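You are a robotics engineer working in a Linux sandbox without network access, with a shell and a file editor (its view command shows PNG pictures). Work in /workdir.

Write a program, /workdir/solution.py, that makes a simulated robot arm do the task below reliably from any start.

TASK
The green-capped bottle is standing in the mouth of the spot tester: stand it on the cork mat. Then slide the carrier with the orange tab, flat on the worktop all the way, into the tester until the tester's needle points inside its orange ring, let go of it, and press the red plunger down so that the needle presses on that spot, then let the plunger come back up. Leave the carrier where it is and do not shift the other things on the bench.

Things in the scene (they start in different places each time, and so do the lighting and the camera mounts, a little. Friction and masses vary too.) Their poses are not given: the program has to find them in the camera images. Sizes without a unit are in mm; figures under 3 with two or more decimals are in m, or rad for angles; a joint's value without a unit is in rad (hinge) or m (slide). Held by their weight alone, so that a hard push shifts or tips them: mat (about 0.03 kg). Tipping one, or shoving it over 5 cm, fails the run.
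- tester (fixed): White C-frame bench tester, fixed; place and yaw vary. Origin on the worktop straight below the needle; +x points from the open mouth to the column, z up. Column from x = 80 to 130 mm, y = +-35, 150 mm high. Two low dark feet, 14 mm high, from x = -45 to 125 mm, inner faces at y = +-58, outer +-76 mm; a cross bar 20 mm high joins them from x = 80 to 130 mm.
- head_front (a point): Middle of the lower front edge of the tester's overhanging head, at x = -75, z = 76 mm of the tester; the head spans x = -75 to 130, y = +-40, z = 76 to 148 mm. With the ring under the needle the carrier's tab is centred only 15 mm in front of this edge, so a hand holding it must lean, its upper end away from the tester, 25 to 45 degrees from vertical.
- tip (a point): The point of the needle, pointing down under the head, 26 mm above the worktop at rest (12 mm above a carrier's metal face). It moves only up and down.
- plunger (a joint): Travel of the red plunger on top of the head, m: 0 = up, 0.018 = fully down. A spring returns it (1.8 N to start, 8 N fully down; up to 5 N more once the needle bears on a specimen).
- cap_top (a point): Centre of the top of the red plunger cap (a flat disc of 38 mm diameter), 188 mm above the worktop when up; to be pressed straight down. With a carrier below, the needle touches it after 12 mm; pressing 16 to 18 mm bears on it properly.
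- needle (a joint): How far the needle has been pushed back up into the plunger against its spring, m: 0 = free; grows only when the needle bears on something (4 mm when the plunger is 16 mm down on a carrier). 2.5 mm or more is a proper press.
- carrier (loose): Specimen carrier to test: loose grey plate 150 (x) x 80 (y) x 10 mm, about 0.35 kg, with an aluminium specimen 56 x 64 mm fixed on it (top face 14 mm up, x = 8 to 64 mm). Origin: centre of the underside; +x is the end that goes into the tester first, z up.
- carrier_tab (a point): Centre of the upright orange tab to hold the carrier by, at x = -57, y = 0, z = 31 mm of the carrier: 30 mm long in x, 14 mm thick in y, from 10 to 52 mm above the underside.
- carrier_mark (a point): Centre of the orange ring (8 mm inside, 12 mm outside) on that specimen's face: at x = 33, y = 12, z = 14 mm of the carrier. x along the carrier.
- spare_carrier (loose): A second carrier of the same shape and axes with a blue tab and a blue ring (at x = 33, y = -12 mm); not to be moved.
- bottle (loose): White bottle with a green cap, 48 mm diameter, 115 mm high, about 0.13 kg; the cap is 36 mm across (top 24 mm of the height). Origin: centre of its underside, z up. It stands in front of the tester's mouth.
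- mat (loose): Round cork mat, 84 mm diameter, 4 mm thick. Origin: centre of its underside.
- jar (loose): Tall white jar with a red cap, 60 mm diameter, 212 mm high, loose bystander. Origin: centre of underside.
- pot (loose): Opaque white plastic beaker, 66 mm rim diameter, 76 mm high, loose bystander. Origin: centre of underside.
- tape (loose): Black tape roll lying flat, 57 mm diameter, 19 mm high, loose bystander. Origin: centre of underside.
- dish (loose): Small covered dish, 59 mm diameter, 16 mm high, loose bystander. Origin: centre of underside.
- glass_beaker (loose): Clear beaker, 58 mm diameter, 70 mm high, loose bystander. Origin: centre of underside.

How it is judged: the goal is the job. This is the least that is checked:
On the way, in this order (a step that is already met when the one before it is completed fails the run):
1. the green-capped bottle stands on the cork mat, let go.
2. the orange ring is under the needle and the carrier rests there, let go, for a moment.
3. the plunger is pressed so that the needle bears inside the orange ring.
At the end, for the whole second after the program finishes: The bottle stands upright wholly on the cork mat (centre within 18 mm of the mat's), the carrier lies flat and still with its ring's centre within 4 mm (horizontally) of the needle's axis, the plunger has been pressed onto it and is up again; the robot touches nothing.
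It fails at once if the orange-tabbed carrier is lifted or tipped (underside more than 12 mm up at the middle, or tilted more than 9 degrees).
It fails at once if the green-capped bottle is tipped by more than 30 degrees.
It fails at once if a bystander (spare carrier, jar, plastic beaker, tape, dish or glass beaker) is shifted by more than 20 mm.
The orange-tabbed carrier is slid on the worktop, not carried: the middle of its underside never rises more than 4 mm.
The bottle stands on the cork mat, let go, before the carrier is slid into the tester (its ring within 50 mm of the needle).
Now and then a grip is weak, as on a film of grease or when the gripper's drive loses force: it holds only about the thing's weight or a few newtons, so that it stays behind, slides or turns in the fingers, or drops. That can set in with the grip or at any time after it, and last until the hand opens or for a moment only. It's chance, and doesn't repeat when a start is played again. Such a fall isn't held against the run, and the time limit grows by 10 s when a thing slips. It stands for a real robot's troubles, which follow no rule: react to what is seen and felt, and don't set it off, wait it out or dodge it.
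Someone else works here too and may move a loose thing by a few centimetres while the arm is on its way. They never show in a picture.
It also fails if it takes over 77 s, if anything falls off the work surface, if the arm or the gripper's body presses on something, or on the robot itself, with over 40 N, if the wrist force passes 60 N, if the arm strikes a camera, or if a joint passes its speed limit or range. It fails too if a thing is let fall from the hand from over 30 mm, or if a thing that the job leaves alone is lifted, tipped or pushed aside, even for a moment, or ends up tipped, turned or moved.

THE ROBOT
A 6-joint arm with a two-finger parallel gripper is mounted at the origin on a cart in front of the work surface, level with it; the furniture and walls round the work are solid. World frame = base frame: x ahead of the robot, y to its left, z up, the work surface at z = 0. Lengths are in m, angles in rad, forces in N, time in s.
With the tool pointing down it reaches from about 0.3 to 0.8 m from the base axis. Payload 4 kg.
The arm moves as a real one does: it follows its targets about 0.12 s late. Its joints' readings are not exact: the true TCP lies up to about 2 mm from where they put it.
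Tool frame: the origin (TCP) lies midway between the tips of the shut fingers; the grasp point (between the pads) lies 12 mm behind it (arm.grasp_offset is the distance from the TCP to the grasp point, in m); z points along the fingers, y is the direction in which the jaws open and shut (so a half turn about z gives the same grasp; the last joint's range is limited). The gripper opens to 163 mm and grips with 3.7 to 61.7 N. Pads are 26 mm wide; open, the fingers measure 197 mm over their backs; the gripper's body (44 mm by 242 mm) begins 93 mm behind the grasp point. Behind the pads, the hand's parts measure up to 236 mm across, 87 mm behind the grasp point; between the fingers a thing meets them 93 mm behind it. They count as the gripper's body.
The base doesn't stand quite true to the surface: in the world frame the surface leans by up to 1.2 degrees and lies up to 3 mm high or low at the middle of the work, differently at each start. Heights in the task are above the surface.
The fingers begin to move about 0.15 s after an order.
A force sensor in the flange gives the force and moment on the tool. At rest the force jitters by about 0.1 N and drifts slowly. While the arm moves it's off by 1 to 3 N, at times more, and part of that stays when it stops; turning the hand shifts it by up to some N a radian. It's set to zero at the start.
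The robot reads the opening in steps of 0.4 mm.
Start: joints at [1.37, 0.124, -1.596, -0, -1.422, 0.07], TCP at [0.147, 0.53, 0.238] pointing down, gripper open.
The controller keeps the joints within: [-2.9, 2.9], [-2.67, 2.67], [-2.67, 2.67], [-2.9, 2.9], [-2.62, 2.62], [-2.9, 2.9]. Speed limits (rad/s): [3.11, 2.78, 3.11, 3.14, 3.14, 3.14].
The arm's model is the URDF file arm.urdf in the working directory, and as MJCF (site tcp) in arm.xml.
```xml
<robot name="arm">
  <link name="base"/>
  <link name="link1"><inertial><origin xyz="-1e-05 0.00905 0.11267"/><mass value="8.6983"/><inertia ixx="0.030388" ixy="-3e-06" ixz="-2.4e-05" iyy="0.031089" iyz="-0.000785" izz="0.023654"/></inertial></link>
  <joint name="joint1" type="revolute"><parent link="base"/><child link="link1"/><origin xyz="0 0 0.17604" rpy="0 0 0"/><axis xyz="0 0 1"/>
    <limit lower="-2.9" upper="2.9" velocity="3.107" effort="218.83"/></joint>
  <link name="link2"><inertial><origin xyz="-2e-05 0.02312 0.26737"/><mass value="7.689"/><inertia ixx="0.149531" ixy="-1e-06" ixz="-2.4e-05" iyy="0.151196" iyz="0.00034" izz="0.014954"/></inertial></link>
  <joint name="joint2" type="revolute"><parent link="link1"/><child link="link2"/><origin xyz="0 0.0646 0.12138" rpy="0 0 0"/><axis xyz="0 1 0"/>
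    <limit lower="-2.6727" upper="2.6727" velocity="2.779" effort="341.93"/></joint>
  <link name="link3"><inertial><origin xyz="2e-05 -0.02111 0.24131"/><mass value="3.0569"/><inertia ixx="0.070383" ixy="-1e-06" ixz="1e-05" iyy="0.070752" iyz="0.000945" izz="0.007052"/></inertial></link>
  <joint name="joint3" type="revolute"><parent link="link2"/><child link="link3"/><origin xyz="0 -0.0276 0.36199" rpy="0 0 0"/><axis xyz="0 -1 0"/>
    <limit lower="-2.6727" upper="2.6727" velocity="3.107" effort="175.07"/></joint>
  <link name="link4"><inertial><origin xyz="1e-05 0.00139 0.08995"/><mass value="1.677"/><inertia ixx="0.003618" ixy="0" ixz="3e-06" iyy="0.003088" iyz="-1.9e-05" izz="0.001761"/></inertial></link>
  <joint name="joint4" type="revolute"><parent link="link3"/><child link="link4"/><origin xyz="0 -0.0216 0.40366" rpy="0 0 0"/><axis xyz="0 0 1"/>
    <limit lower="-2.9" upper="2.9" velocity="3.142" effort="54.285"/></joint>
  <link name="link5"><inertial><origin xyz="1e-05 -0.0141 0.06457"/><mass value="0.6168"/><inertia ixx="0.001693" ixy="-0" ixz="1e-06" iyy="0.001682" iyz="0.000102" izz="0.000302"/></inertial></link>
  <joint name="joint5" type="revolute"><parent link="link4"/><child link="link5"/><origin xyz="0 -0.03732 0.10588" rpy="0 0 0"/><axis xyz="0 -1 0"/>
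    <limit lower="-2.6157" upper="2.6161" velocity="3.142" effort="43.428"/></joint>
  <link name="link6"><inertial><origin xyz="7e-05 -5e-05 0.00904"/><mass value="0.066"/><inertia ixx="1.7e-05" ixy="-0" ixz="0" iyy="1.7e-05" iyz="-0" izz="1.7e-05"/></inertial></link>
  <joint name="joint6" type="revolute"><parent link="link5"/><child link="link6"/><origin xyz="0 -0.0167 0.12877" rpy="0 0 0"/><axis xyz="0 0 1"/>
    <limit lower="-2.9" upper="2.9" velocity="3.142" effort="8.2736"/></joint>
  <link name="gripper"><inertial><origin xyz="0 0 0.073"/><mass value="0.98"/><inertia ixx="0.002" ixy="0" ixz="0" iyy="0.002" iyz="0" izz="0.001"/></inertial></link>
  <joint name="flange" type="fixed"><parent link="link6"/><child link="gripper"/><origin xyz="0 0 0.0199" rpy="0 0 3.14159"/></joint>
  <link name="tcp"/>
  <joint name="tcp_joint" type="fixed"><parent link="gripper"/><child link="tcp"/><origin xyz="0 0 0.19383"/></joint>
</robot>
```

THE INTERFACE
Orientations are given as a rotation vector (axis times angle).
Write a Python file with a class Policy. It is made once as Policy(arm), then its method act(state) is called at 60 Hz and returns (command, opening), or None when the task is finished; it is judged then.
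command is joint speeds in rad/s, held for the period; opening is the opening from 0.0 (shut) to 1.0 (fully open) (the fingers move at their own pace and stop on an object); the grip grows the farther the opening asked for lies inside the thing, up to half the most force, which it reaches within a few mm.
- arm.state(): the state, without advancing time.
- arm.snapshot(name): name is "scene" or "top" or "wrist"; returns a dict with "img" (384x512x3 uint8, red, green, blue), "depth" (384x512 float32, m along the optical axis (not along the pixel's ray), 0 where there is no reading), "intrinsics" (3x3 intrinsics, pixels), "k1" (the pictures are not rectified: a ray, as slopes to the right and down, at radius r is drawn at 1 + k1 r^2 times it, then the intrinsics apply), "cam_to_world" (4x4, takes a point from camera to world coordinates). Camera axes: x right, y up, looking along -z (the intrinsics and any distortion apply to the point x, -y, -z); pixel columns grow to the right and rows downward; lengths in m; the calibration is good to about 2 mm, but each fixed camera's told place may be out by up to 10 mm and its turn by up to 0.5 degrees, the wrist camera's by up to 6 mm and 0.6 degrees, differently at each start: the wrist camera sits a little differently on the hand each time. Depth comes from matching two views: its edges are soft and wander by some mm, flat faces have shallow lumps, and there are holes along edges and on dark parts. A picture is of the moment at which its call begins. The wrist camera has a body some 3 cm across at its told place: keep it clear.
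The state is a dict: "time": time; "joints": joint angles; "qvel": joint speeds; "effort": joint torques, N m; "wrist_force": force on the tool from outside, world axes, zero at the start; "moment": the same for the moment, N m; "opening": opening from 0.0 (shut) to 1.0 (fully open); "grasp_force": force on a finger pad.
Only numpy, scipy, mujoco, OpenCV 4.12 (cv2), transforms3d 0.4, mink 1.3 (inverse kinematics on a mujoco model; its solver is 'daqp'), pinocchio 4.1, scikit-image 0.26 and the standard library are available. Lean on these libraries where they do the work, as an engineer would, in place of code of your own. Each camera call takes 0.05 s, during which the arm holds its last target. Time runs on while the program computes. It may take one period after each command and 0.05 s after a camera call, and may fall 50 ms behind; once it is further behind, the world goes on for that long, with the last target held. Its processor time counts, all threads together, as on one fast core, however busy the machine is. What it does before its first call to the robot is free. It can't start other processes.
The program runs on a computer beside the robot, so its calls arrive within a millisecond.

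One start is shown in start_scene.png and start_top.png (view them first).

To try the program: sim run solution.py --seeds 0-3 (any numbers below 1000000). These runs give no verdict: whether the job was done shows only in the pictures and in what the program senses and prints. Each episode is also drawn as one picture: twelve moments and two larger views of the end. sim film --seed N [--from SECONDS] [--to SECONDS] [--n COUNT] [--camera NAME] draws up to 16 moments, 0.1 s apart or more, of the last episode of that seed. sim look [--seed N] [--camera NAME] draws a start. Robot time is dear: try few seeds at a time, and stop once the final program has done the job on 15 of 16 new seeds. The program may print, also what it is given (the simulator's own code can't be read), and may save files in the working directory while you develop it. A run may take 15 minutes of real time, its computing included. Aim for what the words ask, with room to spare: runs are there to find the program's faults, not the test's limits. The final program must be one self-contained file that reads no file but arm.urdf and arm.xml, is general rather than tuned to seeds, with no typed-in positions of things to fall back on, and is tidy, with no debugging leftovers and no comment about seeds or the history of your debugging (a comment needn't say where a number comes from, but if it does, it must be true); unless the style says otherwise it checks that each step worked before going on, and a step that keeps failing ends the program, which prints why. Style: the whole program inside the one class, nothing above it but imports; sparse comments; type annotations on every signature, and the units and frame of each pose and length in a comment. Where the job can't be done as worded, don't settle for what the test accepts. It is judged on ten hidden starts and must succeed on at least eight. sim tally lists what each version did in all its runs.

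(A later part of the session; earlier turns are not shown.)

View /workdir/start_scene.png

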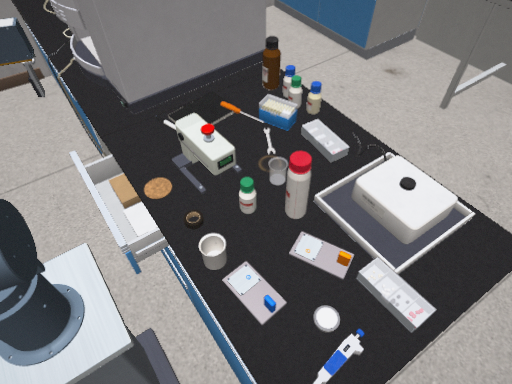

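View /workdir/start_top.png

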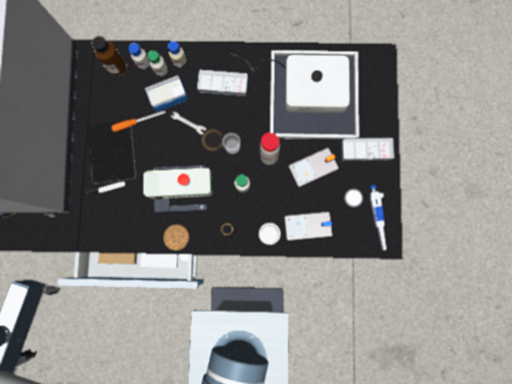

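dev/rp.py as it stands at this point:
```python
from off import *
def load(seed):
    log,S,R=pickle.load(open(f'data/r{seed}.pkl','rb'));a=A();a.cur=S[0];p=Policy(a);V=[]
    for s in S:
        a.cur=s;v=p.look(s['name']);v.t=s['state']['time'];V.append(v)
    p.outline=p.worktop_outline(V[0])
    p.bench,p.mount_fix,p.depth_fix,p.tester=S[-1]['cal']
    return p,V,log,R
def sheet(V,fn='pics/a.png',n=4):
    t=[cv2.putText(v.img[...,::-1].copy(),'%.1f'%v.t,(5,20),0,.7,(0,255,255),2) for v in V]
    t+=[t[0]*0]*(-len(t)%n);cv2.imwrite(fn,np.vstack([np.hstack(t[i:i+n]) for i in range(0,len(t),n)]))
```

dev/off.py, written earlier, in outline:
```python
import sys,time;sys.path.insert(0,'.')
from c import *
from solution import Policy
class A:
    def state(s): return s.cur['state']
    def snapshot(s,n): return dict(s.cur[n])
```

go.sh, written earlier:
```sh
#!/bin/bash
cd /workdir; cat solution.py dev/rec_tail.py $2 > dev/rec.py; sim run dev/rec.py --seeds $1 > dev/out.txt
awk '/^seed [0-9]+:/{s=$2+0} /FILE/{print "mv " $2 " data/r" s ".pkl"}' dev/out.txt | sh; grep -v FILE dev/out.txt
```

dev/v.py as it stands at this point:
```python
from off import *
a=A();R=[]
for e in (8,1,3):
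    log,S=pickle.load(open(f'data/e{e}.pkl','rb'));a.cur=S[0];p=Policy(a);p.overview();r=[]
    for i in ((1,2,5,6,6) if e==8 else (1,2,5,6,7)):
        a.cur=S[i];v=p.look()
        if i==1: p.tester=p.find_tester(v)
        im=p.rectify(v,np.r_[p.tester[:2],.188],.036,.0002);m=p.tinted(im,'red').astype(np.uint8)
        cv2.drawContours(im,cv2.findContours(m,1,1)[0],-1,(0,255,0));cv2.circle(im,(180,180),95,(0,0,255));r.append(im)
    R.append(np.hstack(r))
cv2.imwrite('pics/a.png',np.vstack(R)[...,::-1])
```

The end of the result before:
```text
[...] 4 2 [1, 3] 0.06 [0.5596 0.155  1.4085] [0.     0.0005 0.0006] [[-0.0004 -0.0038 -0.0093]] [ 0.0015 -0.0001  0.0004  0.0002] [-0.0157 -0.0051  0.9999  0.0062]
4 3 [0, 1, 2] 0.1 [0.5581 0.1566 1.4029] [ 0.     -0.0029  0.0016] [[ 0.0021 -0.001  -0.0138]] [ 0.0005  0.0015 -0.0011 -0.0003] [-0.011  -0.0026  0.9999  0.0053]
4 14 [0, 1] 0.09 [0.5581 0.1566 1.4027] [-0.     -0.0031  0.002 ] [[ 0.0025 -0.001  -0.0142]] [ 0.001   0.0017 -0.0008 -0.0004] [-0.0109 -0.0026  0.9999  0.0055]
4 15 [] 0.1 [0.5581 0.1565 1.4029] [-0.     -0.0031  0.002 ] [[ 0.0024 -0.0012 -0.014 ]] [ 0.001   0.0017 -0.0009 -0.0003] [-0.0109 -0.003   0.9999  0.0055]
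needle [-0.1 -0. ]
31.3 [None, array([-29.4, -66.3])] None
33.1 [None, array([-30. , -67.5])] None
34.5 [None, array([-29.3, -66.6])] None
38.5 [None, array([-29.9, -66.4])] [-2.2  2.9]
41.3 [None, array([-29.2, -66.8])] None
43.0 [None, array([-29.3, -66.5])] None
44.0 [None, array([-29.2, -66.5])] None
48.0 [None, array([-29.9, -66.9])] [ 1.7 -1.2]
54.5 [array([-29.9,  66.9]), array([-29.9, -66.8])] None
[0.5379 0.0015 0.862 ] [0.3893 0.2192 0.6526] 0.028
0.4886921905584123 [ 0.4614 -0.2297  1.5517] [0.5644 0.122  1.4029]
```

```bash
cd /workdir; (dev/go.sh 3-3; dev/go.sh 8-11) | grep -v "inhand\|cal \[\|drawn"
```

```text
seed 3: ran (56.77 s, 0.63 s of it while the program computed)
  peaks (forces smoothed over 0.04 s; joint_speed as a share of its limit): {'wrist_N': 20.62, 'joint_speed': 0.63}; upsets: ['mat was moved 25 mm at 1.1 s']
  printed:
    [  6.3 s] carry [ 0.538 -0.028  0.884] -> [0.374 0.267 0.466] lift 0.028
    [ 20.7 s] the bottle stands 1.3 mm from the mat's centre
    [ 24.2 s] slide lean 0.31 [ 0.6261 -0.2273  1.5876] -> [0.5452 0.11   1.5826]
    [ 38.6 s] needle [-0.  -0.1] miss [-0.5  2. ] pinch [-58.    0.3  36. ] rise -0.6
    [ 38.6 s] the ring is 2.1 mm from the needle
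    [ 38.6 s] slide lean 0.31 [0.5472 0.1106 1.5826] -> [0.5472 0.1106 1.5826]
    [ 48.4 s] needle [-0.  -0.1] miss [ 0.6 -0.4] pinch [-58.    0.3  36. ] rise -1.3
    [ 48.4 s] the ring is 0.7 mm from the needle
    [ 54.2 s] pressed 15.5 mm with 19.8 N
    [ 55.4 s] done
1 run
seed 8: ran (60.38 s, 0.64 s of it while the program computed)
  peaks (forces smoothed over 0.04 s; joint_speed as a share of its limit): {'wrist_N': 19.26, 'joint_speed': 0.63}; upsets: ['mat was moved 16 mm at 3.6 s']
  printed:
    [  6.3 s] carry [0.558 0.033 1.738] -> [0.724 0.048 1.738] lift 0.016
    [ 10.4 s] the grip on the bottle failed: setting it down
    [ 12.8 s] carry [0.556 0.031 1.737] -> [0.723 0.047 1.737] lift 0.016
    [ 23.2 s] the bottle stands 0.6 mm from the mat's centre
    [ 26.1 s] slide lean 0.49 [ 0.6174 -0.2451  1.3558] -> [0.5546 0.1485 1.6576]
    [ 41.8 s] needle [-0.1 -0.1] miss [-0.1  2.1] pinch [-58.2  -0.   36. ] rise -0.7
    [ 41.8 s] the ring is 2.1 mm from the needle
    [ 41.8 s] slide lean 0.49 [0.5567 0.1489 1.6576] -> [0.5567 0.1489 1.6576]
    [ 51.6 s] needle [-0.1 -0.1] miss [ 0.3 -1.3] pinch [-58.  -0.  36.] rise -1.4
    [ 51.6 s] the ring is 1.3 mm from the needle
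    [ 57.9 s] pressed 15.7 mm with 19.4 N
    [ 59.0 s] done
seed 9: ran (48.97 s, 0.63 s of it while the program computed)
  peaks (forces smoothed over 0.04 s; joint_speed as a share of its limit): {'wrist_N': 19.53, 'joint_speed': 0.63}; upsets: ['mat was moved 22 mm at 14.0 s']
  printed:
    [  6.4 s] carry [ 0.548 -0.009  1.694] -> [0.387 0.225 0.437] lift 0.028
    [ 14.5 s] carry [0.459 0.105 0.437] -> [0.367 0.214 0.369] lift 0.028
    [ 21.0 s] the bottle stands 0.8 mm from the mat's centre
    [ 24.4 s] slide lean 0.49 [ 0.6112 -0.2163  1.1879] -> [0.5708 0.1135 1.6543]
    [ 40.0 s] needle [-0.1  0.4] miss [-0.   0.3] pinch [-58.   0.  36.] rise -0.7
    [ 40.0 s] the ring is 0.3 mm from the needle
    [ 46.4 s] pressed 16.1 mm with 18.5 N
    [ 47.5 s] done
seed 10: ran (44.22 s, 0.65 s of it while the program computed)
  peaks (forces smoothed over 0.04 s; joint_speed as a share of its limit): {'wrist_N': 19.19, 'joint_speed': 0.63}
  printed:
    [  6.4 s] carry [ 0.554 -0.019  1.909] -> [0.708 0.049 1.909] lift 0.016
    [ 17.1 s] the bottle stands 1.4 mm from the mat's centre
    [ 20.1 s] slide lean 0.31 [ 0.4458 -0.211   1.43  ] -> [0.5659 0.1069 1.4276]
    [ 35.4 s] needle [-0. -0.] miss [0.7 1.1] pinch [-58.3   0.2  36. ] rise -0.7
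    [ 35.4 s] the ring is 1.3 mm from the needle
    [ 41.6 s] pressed 15.5 mm with 17.8 N
    [ 42.7 s] done
seed 11: ran (54.12 s, 0.78 s of it while the program computed)
  peaks (forces smoothed over 0.04 s; joint_speed as a share of its limit): {'wrist_N': 19.65, 'joint_speed': 0.63}
  printed:
    [  6.3 s] carry [ 0.481 -0.007  0.484] -> [0.385 0.251 0.484] lift 0.028
    [ 19.7 s] the bottle stands 0.4 mm from the mat's centre
    [ 22.9 s] slide lean 0.20 [ 0.4642 -0.2261  1.5851] -> [0.5182 0.0919 1.2993]
    [ 36.4 s] slide lean 0.49 [0.5182 0.0919 1.2993] -> [0.5395 0.1212 1.3866]
    [ 45.7 s] needle [0.1 0.4] miss [1.4 0.7] pinch [-58.    0.3  36. ] rise -1.3
    [ 45.7 s] the ring is 1.6 mm from the needle
    [ 51.5 s] pressed 15.5 mm with 19.2 N
    [ 52.7 s] done
4 run
```

```bash
cd /workdir; cat > dev/t2.py <<'E'
from rp import *
import sys
def plot(series,h=220,w=1800):
    out=[]
    for t,ys,lo,hi,name in series:
        im=np.full((h,w,3),255,np.uint8);X=(t-t[0])/(t[-1]-t[0])*w
        for k in range(int(t[0])+1,int(t[-1])+1):
            x=int((k-t[0])/(t[-1]-t[0])*w);cv2.line(im,(x,0),(x,h),(220,)*3);cv2.putText(im,str(k),(x,h-3),0,.4,(0,0,0))
        y0=int(h*hi/(hi-lo));cv2.line(im,(0,y0),(w,y0),(120,)*3)
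        for y,c in zip(ys.T,[(0,0,255),(0,160,0),(255,0,0)]): cv2.polylines(im,[np.c_[X,h*(hi-y)/(hi-lo)].astype(np.int32)],0,c)
        cv2.putText(im,f'{name} [{lo},{hi}]',(5,15),0,.5,(0,0,0));im[-1]=0;out.append(im)
    cv2.imwrite('pics/a.png',np.vstack(out))
S=[]
for s,a,b in ((8,28,39),(11,38,43),(8,53.5,58)):
    p,V,log,R=load(s);L=[l for l in log if a<l[0]['time']<b];t=np.array([l[0]['time'] for l in L])
    A=np.array([p.hand(fk(l[0]['joints'])) for l in L]);T=np.array([p.hand(fk(l[1])) for l in L]);F=np.array([l[0]['wrist_force'] for l in L])
    Td=np.array([np.interp(t-.135,t,x) for x in T.T]).T
    z0=.0258 if a<50 else .188
    S+=[(t,np.c_[(A-Td)[:,:2],A[:,2]-z0]*1e3,*((-4,4) if a<50 else (-20,5)),'err xy, z'),(t,F-F[0],-10,22,'F')]
    if a<50:S+=[(t,(A-Td)[:,3:]*90,-2,2,'yaw,lean err*90mm')]
plot(S)
E
python dev/t2.py; sed -n 1,14p dev/out.txt
```

View /workdir/pics/a.png

```text
seed 8: ran (60.38 s, 0.64 s of it while the program computed)
  peaks (forces smoothed over 0.04 s; joint_speed as a share of its limit): {'wrist_N': 19.26, 'joint_speed': 0.63}; upsets: ['mat was moved 16 mm at 3.6 s']
  printed:
    [  2.2 s] cal [0, 1, 2] 0.02 [0.5378 0.1812 1.66  ] mount [ 0.  0. -0.] bench [-0.0082 -0.0047  1.      0.0033]
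    [  4.1 s] cal [1, 3] 0.05 [0.5409 0.1826 1.6589] mount [-0.1  1.8 -0.7] bench [-5.3e-03 -2.0e-03  1.0e+00  4.0e-04]
    [  6.3 s] cal [0, 1, 2] 0.08 [0.5398 0.1804 1.6573] mount [ 2.4  0.9 -1.6] bench [-5.3e-03 -3.0e-04  1.0e+00  3.0e-04]
    [  6.3 s] carry [0.558 0.033 1.738] -> [0.724 0.048 1.738] lift 0.016
    [  9.6 s]   inhand [  4.1   0.3 -58.3] w 46.4 g 20 F [ 1.9  0.6 -1.3]
    [ 10.4 s]   inhand [  1.3   2.2 -41.9] w 42.9 g 29 F [ 2.2 -0.2 -1.7]
    [ 10.4 s] the grip on the bottle failed: setting it down
    [ 12.8 s] carry [0.556 0.031 1.737] -> [0.723 0.047 1.737] lift 0.016
    [ 15.6 s]   inhand [  4.5   0.4 -58.9] w 46.4 g 31 F [ 2.3 -0.2 -2.1]
    [ 16.5 s]   inhand [  4.3   0.4 -58.8] w 46.4 g 31 F [ 2.1 -0.5 -1.9]
    [ 17.4 s]   inhand [  4.4   0.4 -58.8] w 46.4 g 31 F [ 2.7 -0.2 -2.3]
```

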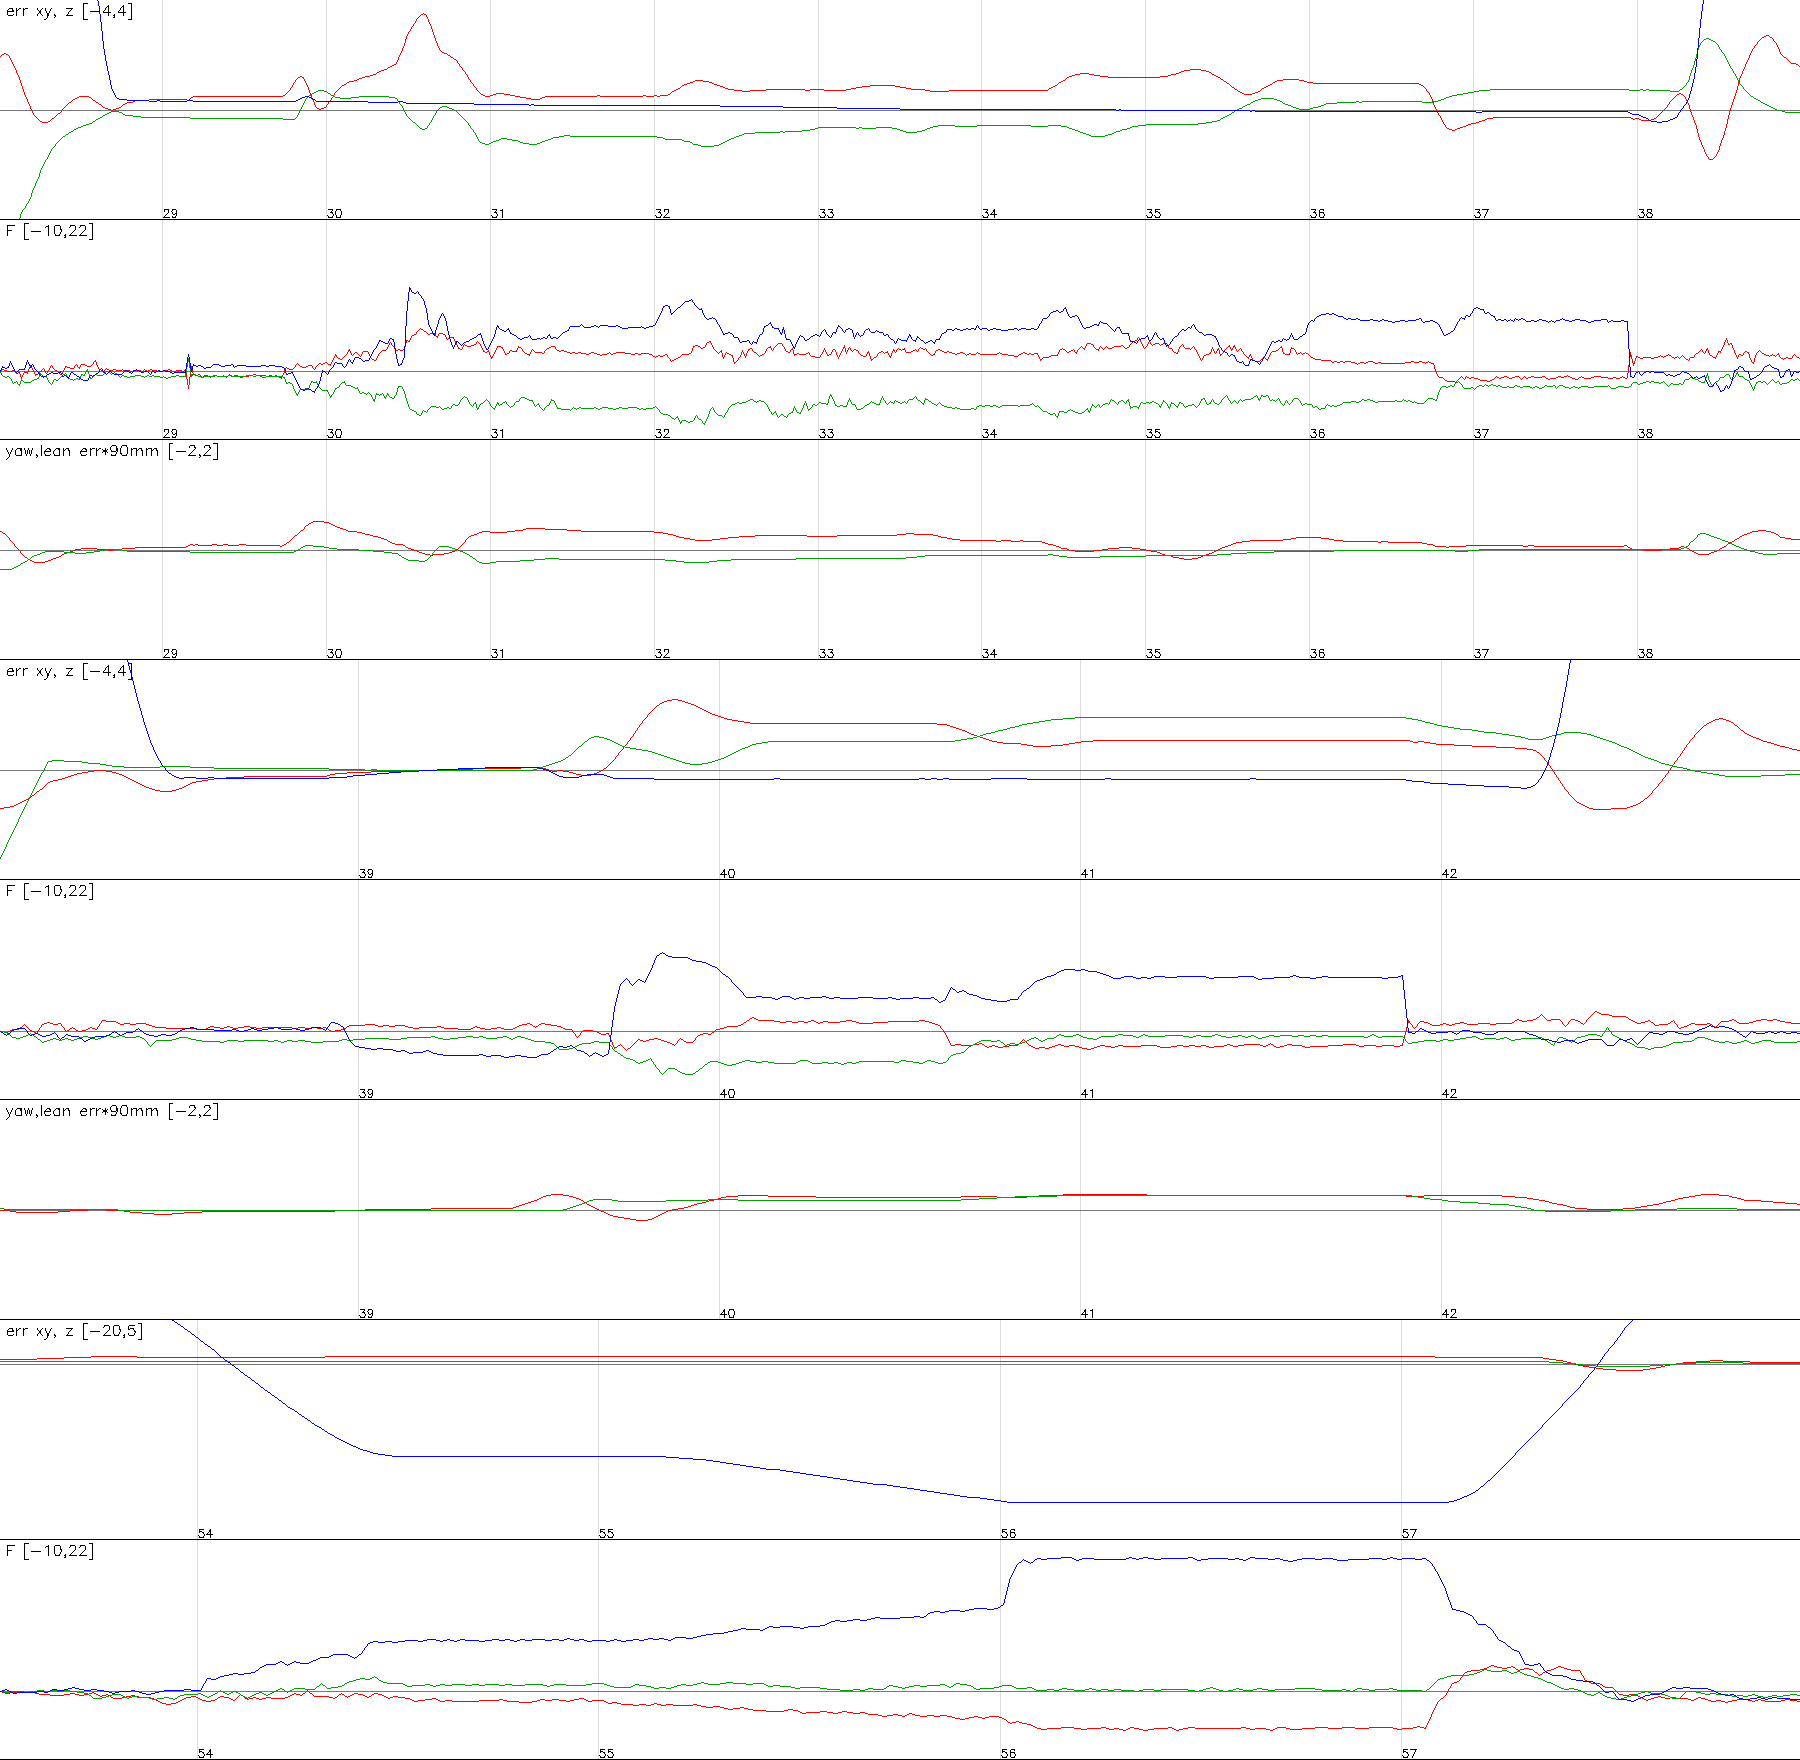

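```bash
cd /workdir; cat > dev/t3.py <<'E'
from off import *
a=A()
for i in range(12):
    a.cur=pickle.load(open(f'data/s{i}.pkl','rb'));p=Policy(a);p.overview();out=[]
    if i in (3,10,11,8,9):
        import rp;p,V,_,_=rp.load(i);p.jar=[j for j in map(p.find_jar,V) if j is not None][-1]
    B=np.array([(x,y,z) for x in(-.022,.022) for y in np.linspace(-.121,.121,60) for z in np.linspace(-.1,-.194,20)])
    for lean,fw,turns in ((28,0,[0]),(25.5,0,[0]),(25.5,.004,[0]),(25.5,.004,[-.06,0,.06]),(18,0,[0])):
        r=[]
        for t in turns:
            g=np.r_[p.tester[:2],p.tester[2]+t];g[:2]=p.place(g,-p.RING)[:2]
            P=p.apply(p.tool(p.tab_hand(g,np.radians(lean),(fw-.007,0,.01))),B);P=P[P[:,2]<.22]
            r.append(np.linalg.norm(P[:,:2]-p.jar,axis=1).min()-.03)
        out.append(round(max(r)*1e3))
    print(i,p.local(p.tester,np.r_[p.jar,0]),out)
E
python dev/t3.py
```

```text
0 [-0.1886 -0.1753  0.    ] [12, 12, 12, 23, 14]
1 [-0.2884 -0.1062  0.    ] [55, 62, 66, 72, 83]
2 [-0.2527  0.0976  0.    ] [20, 26, 30, 36, 47]
3 [-0.2226  0.1304  0.    ] [-1, 4, 7, 11, 22]
4 [-0.2616  0.1176  0.    ] [29, 36, 40, 46, 57]
5 [-0.2371 -0.138   0.    ] [4, 11, 15, 23, 32]
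Traceback (most recent call last):
  File "/workdir/dev/t3.py", line 13, in <module>
    r.append(np.linalg.norm(P[:,:2]-p.jar,axis=1).min()-.03)
                            ~~~~~~~^~~~~~
TypeError: unsupported operand type(s) for -: 'float' and 'NoneType'
```

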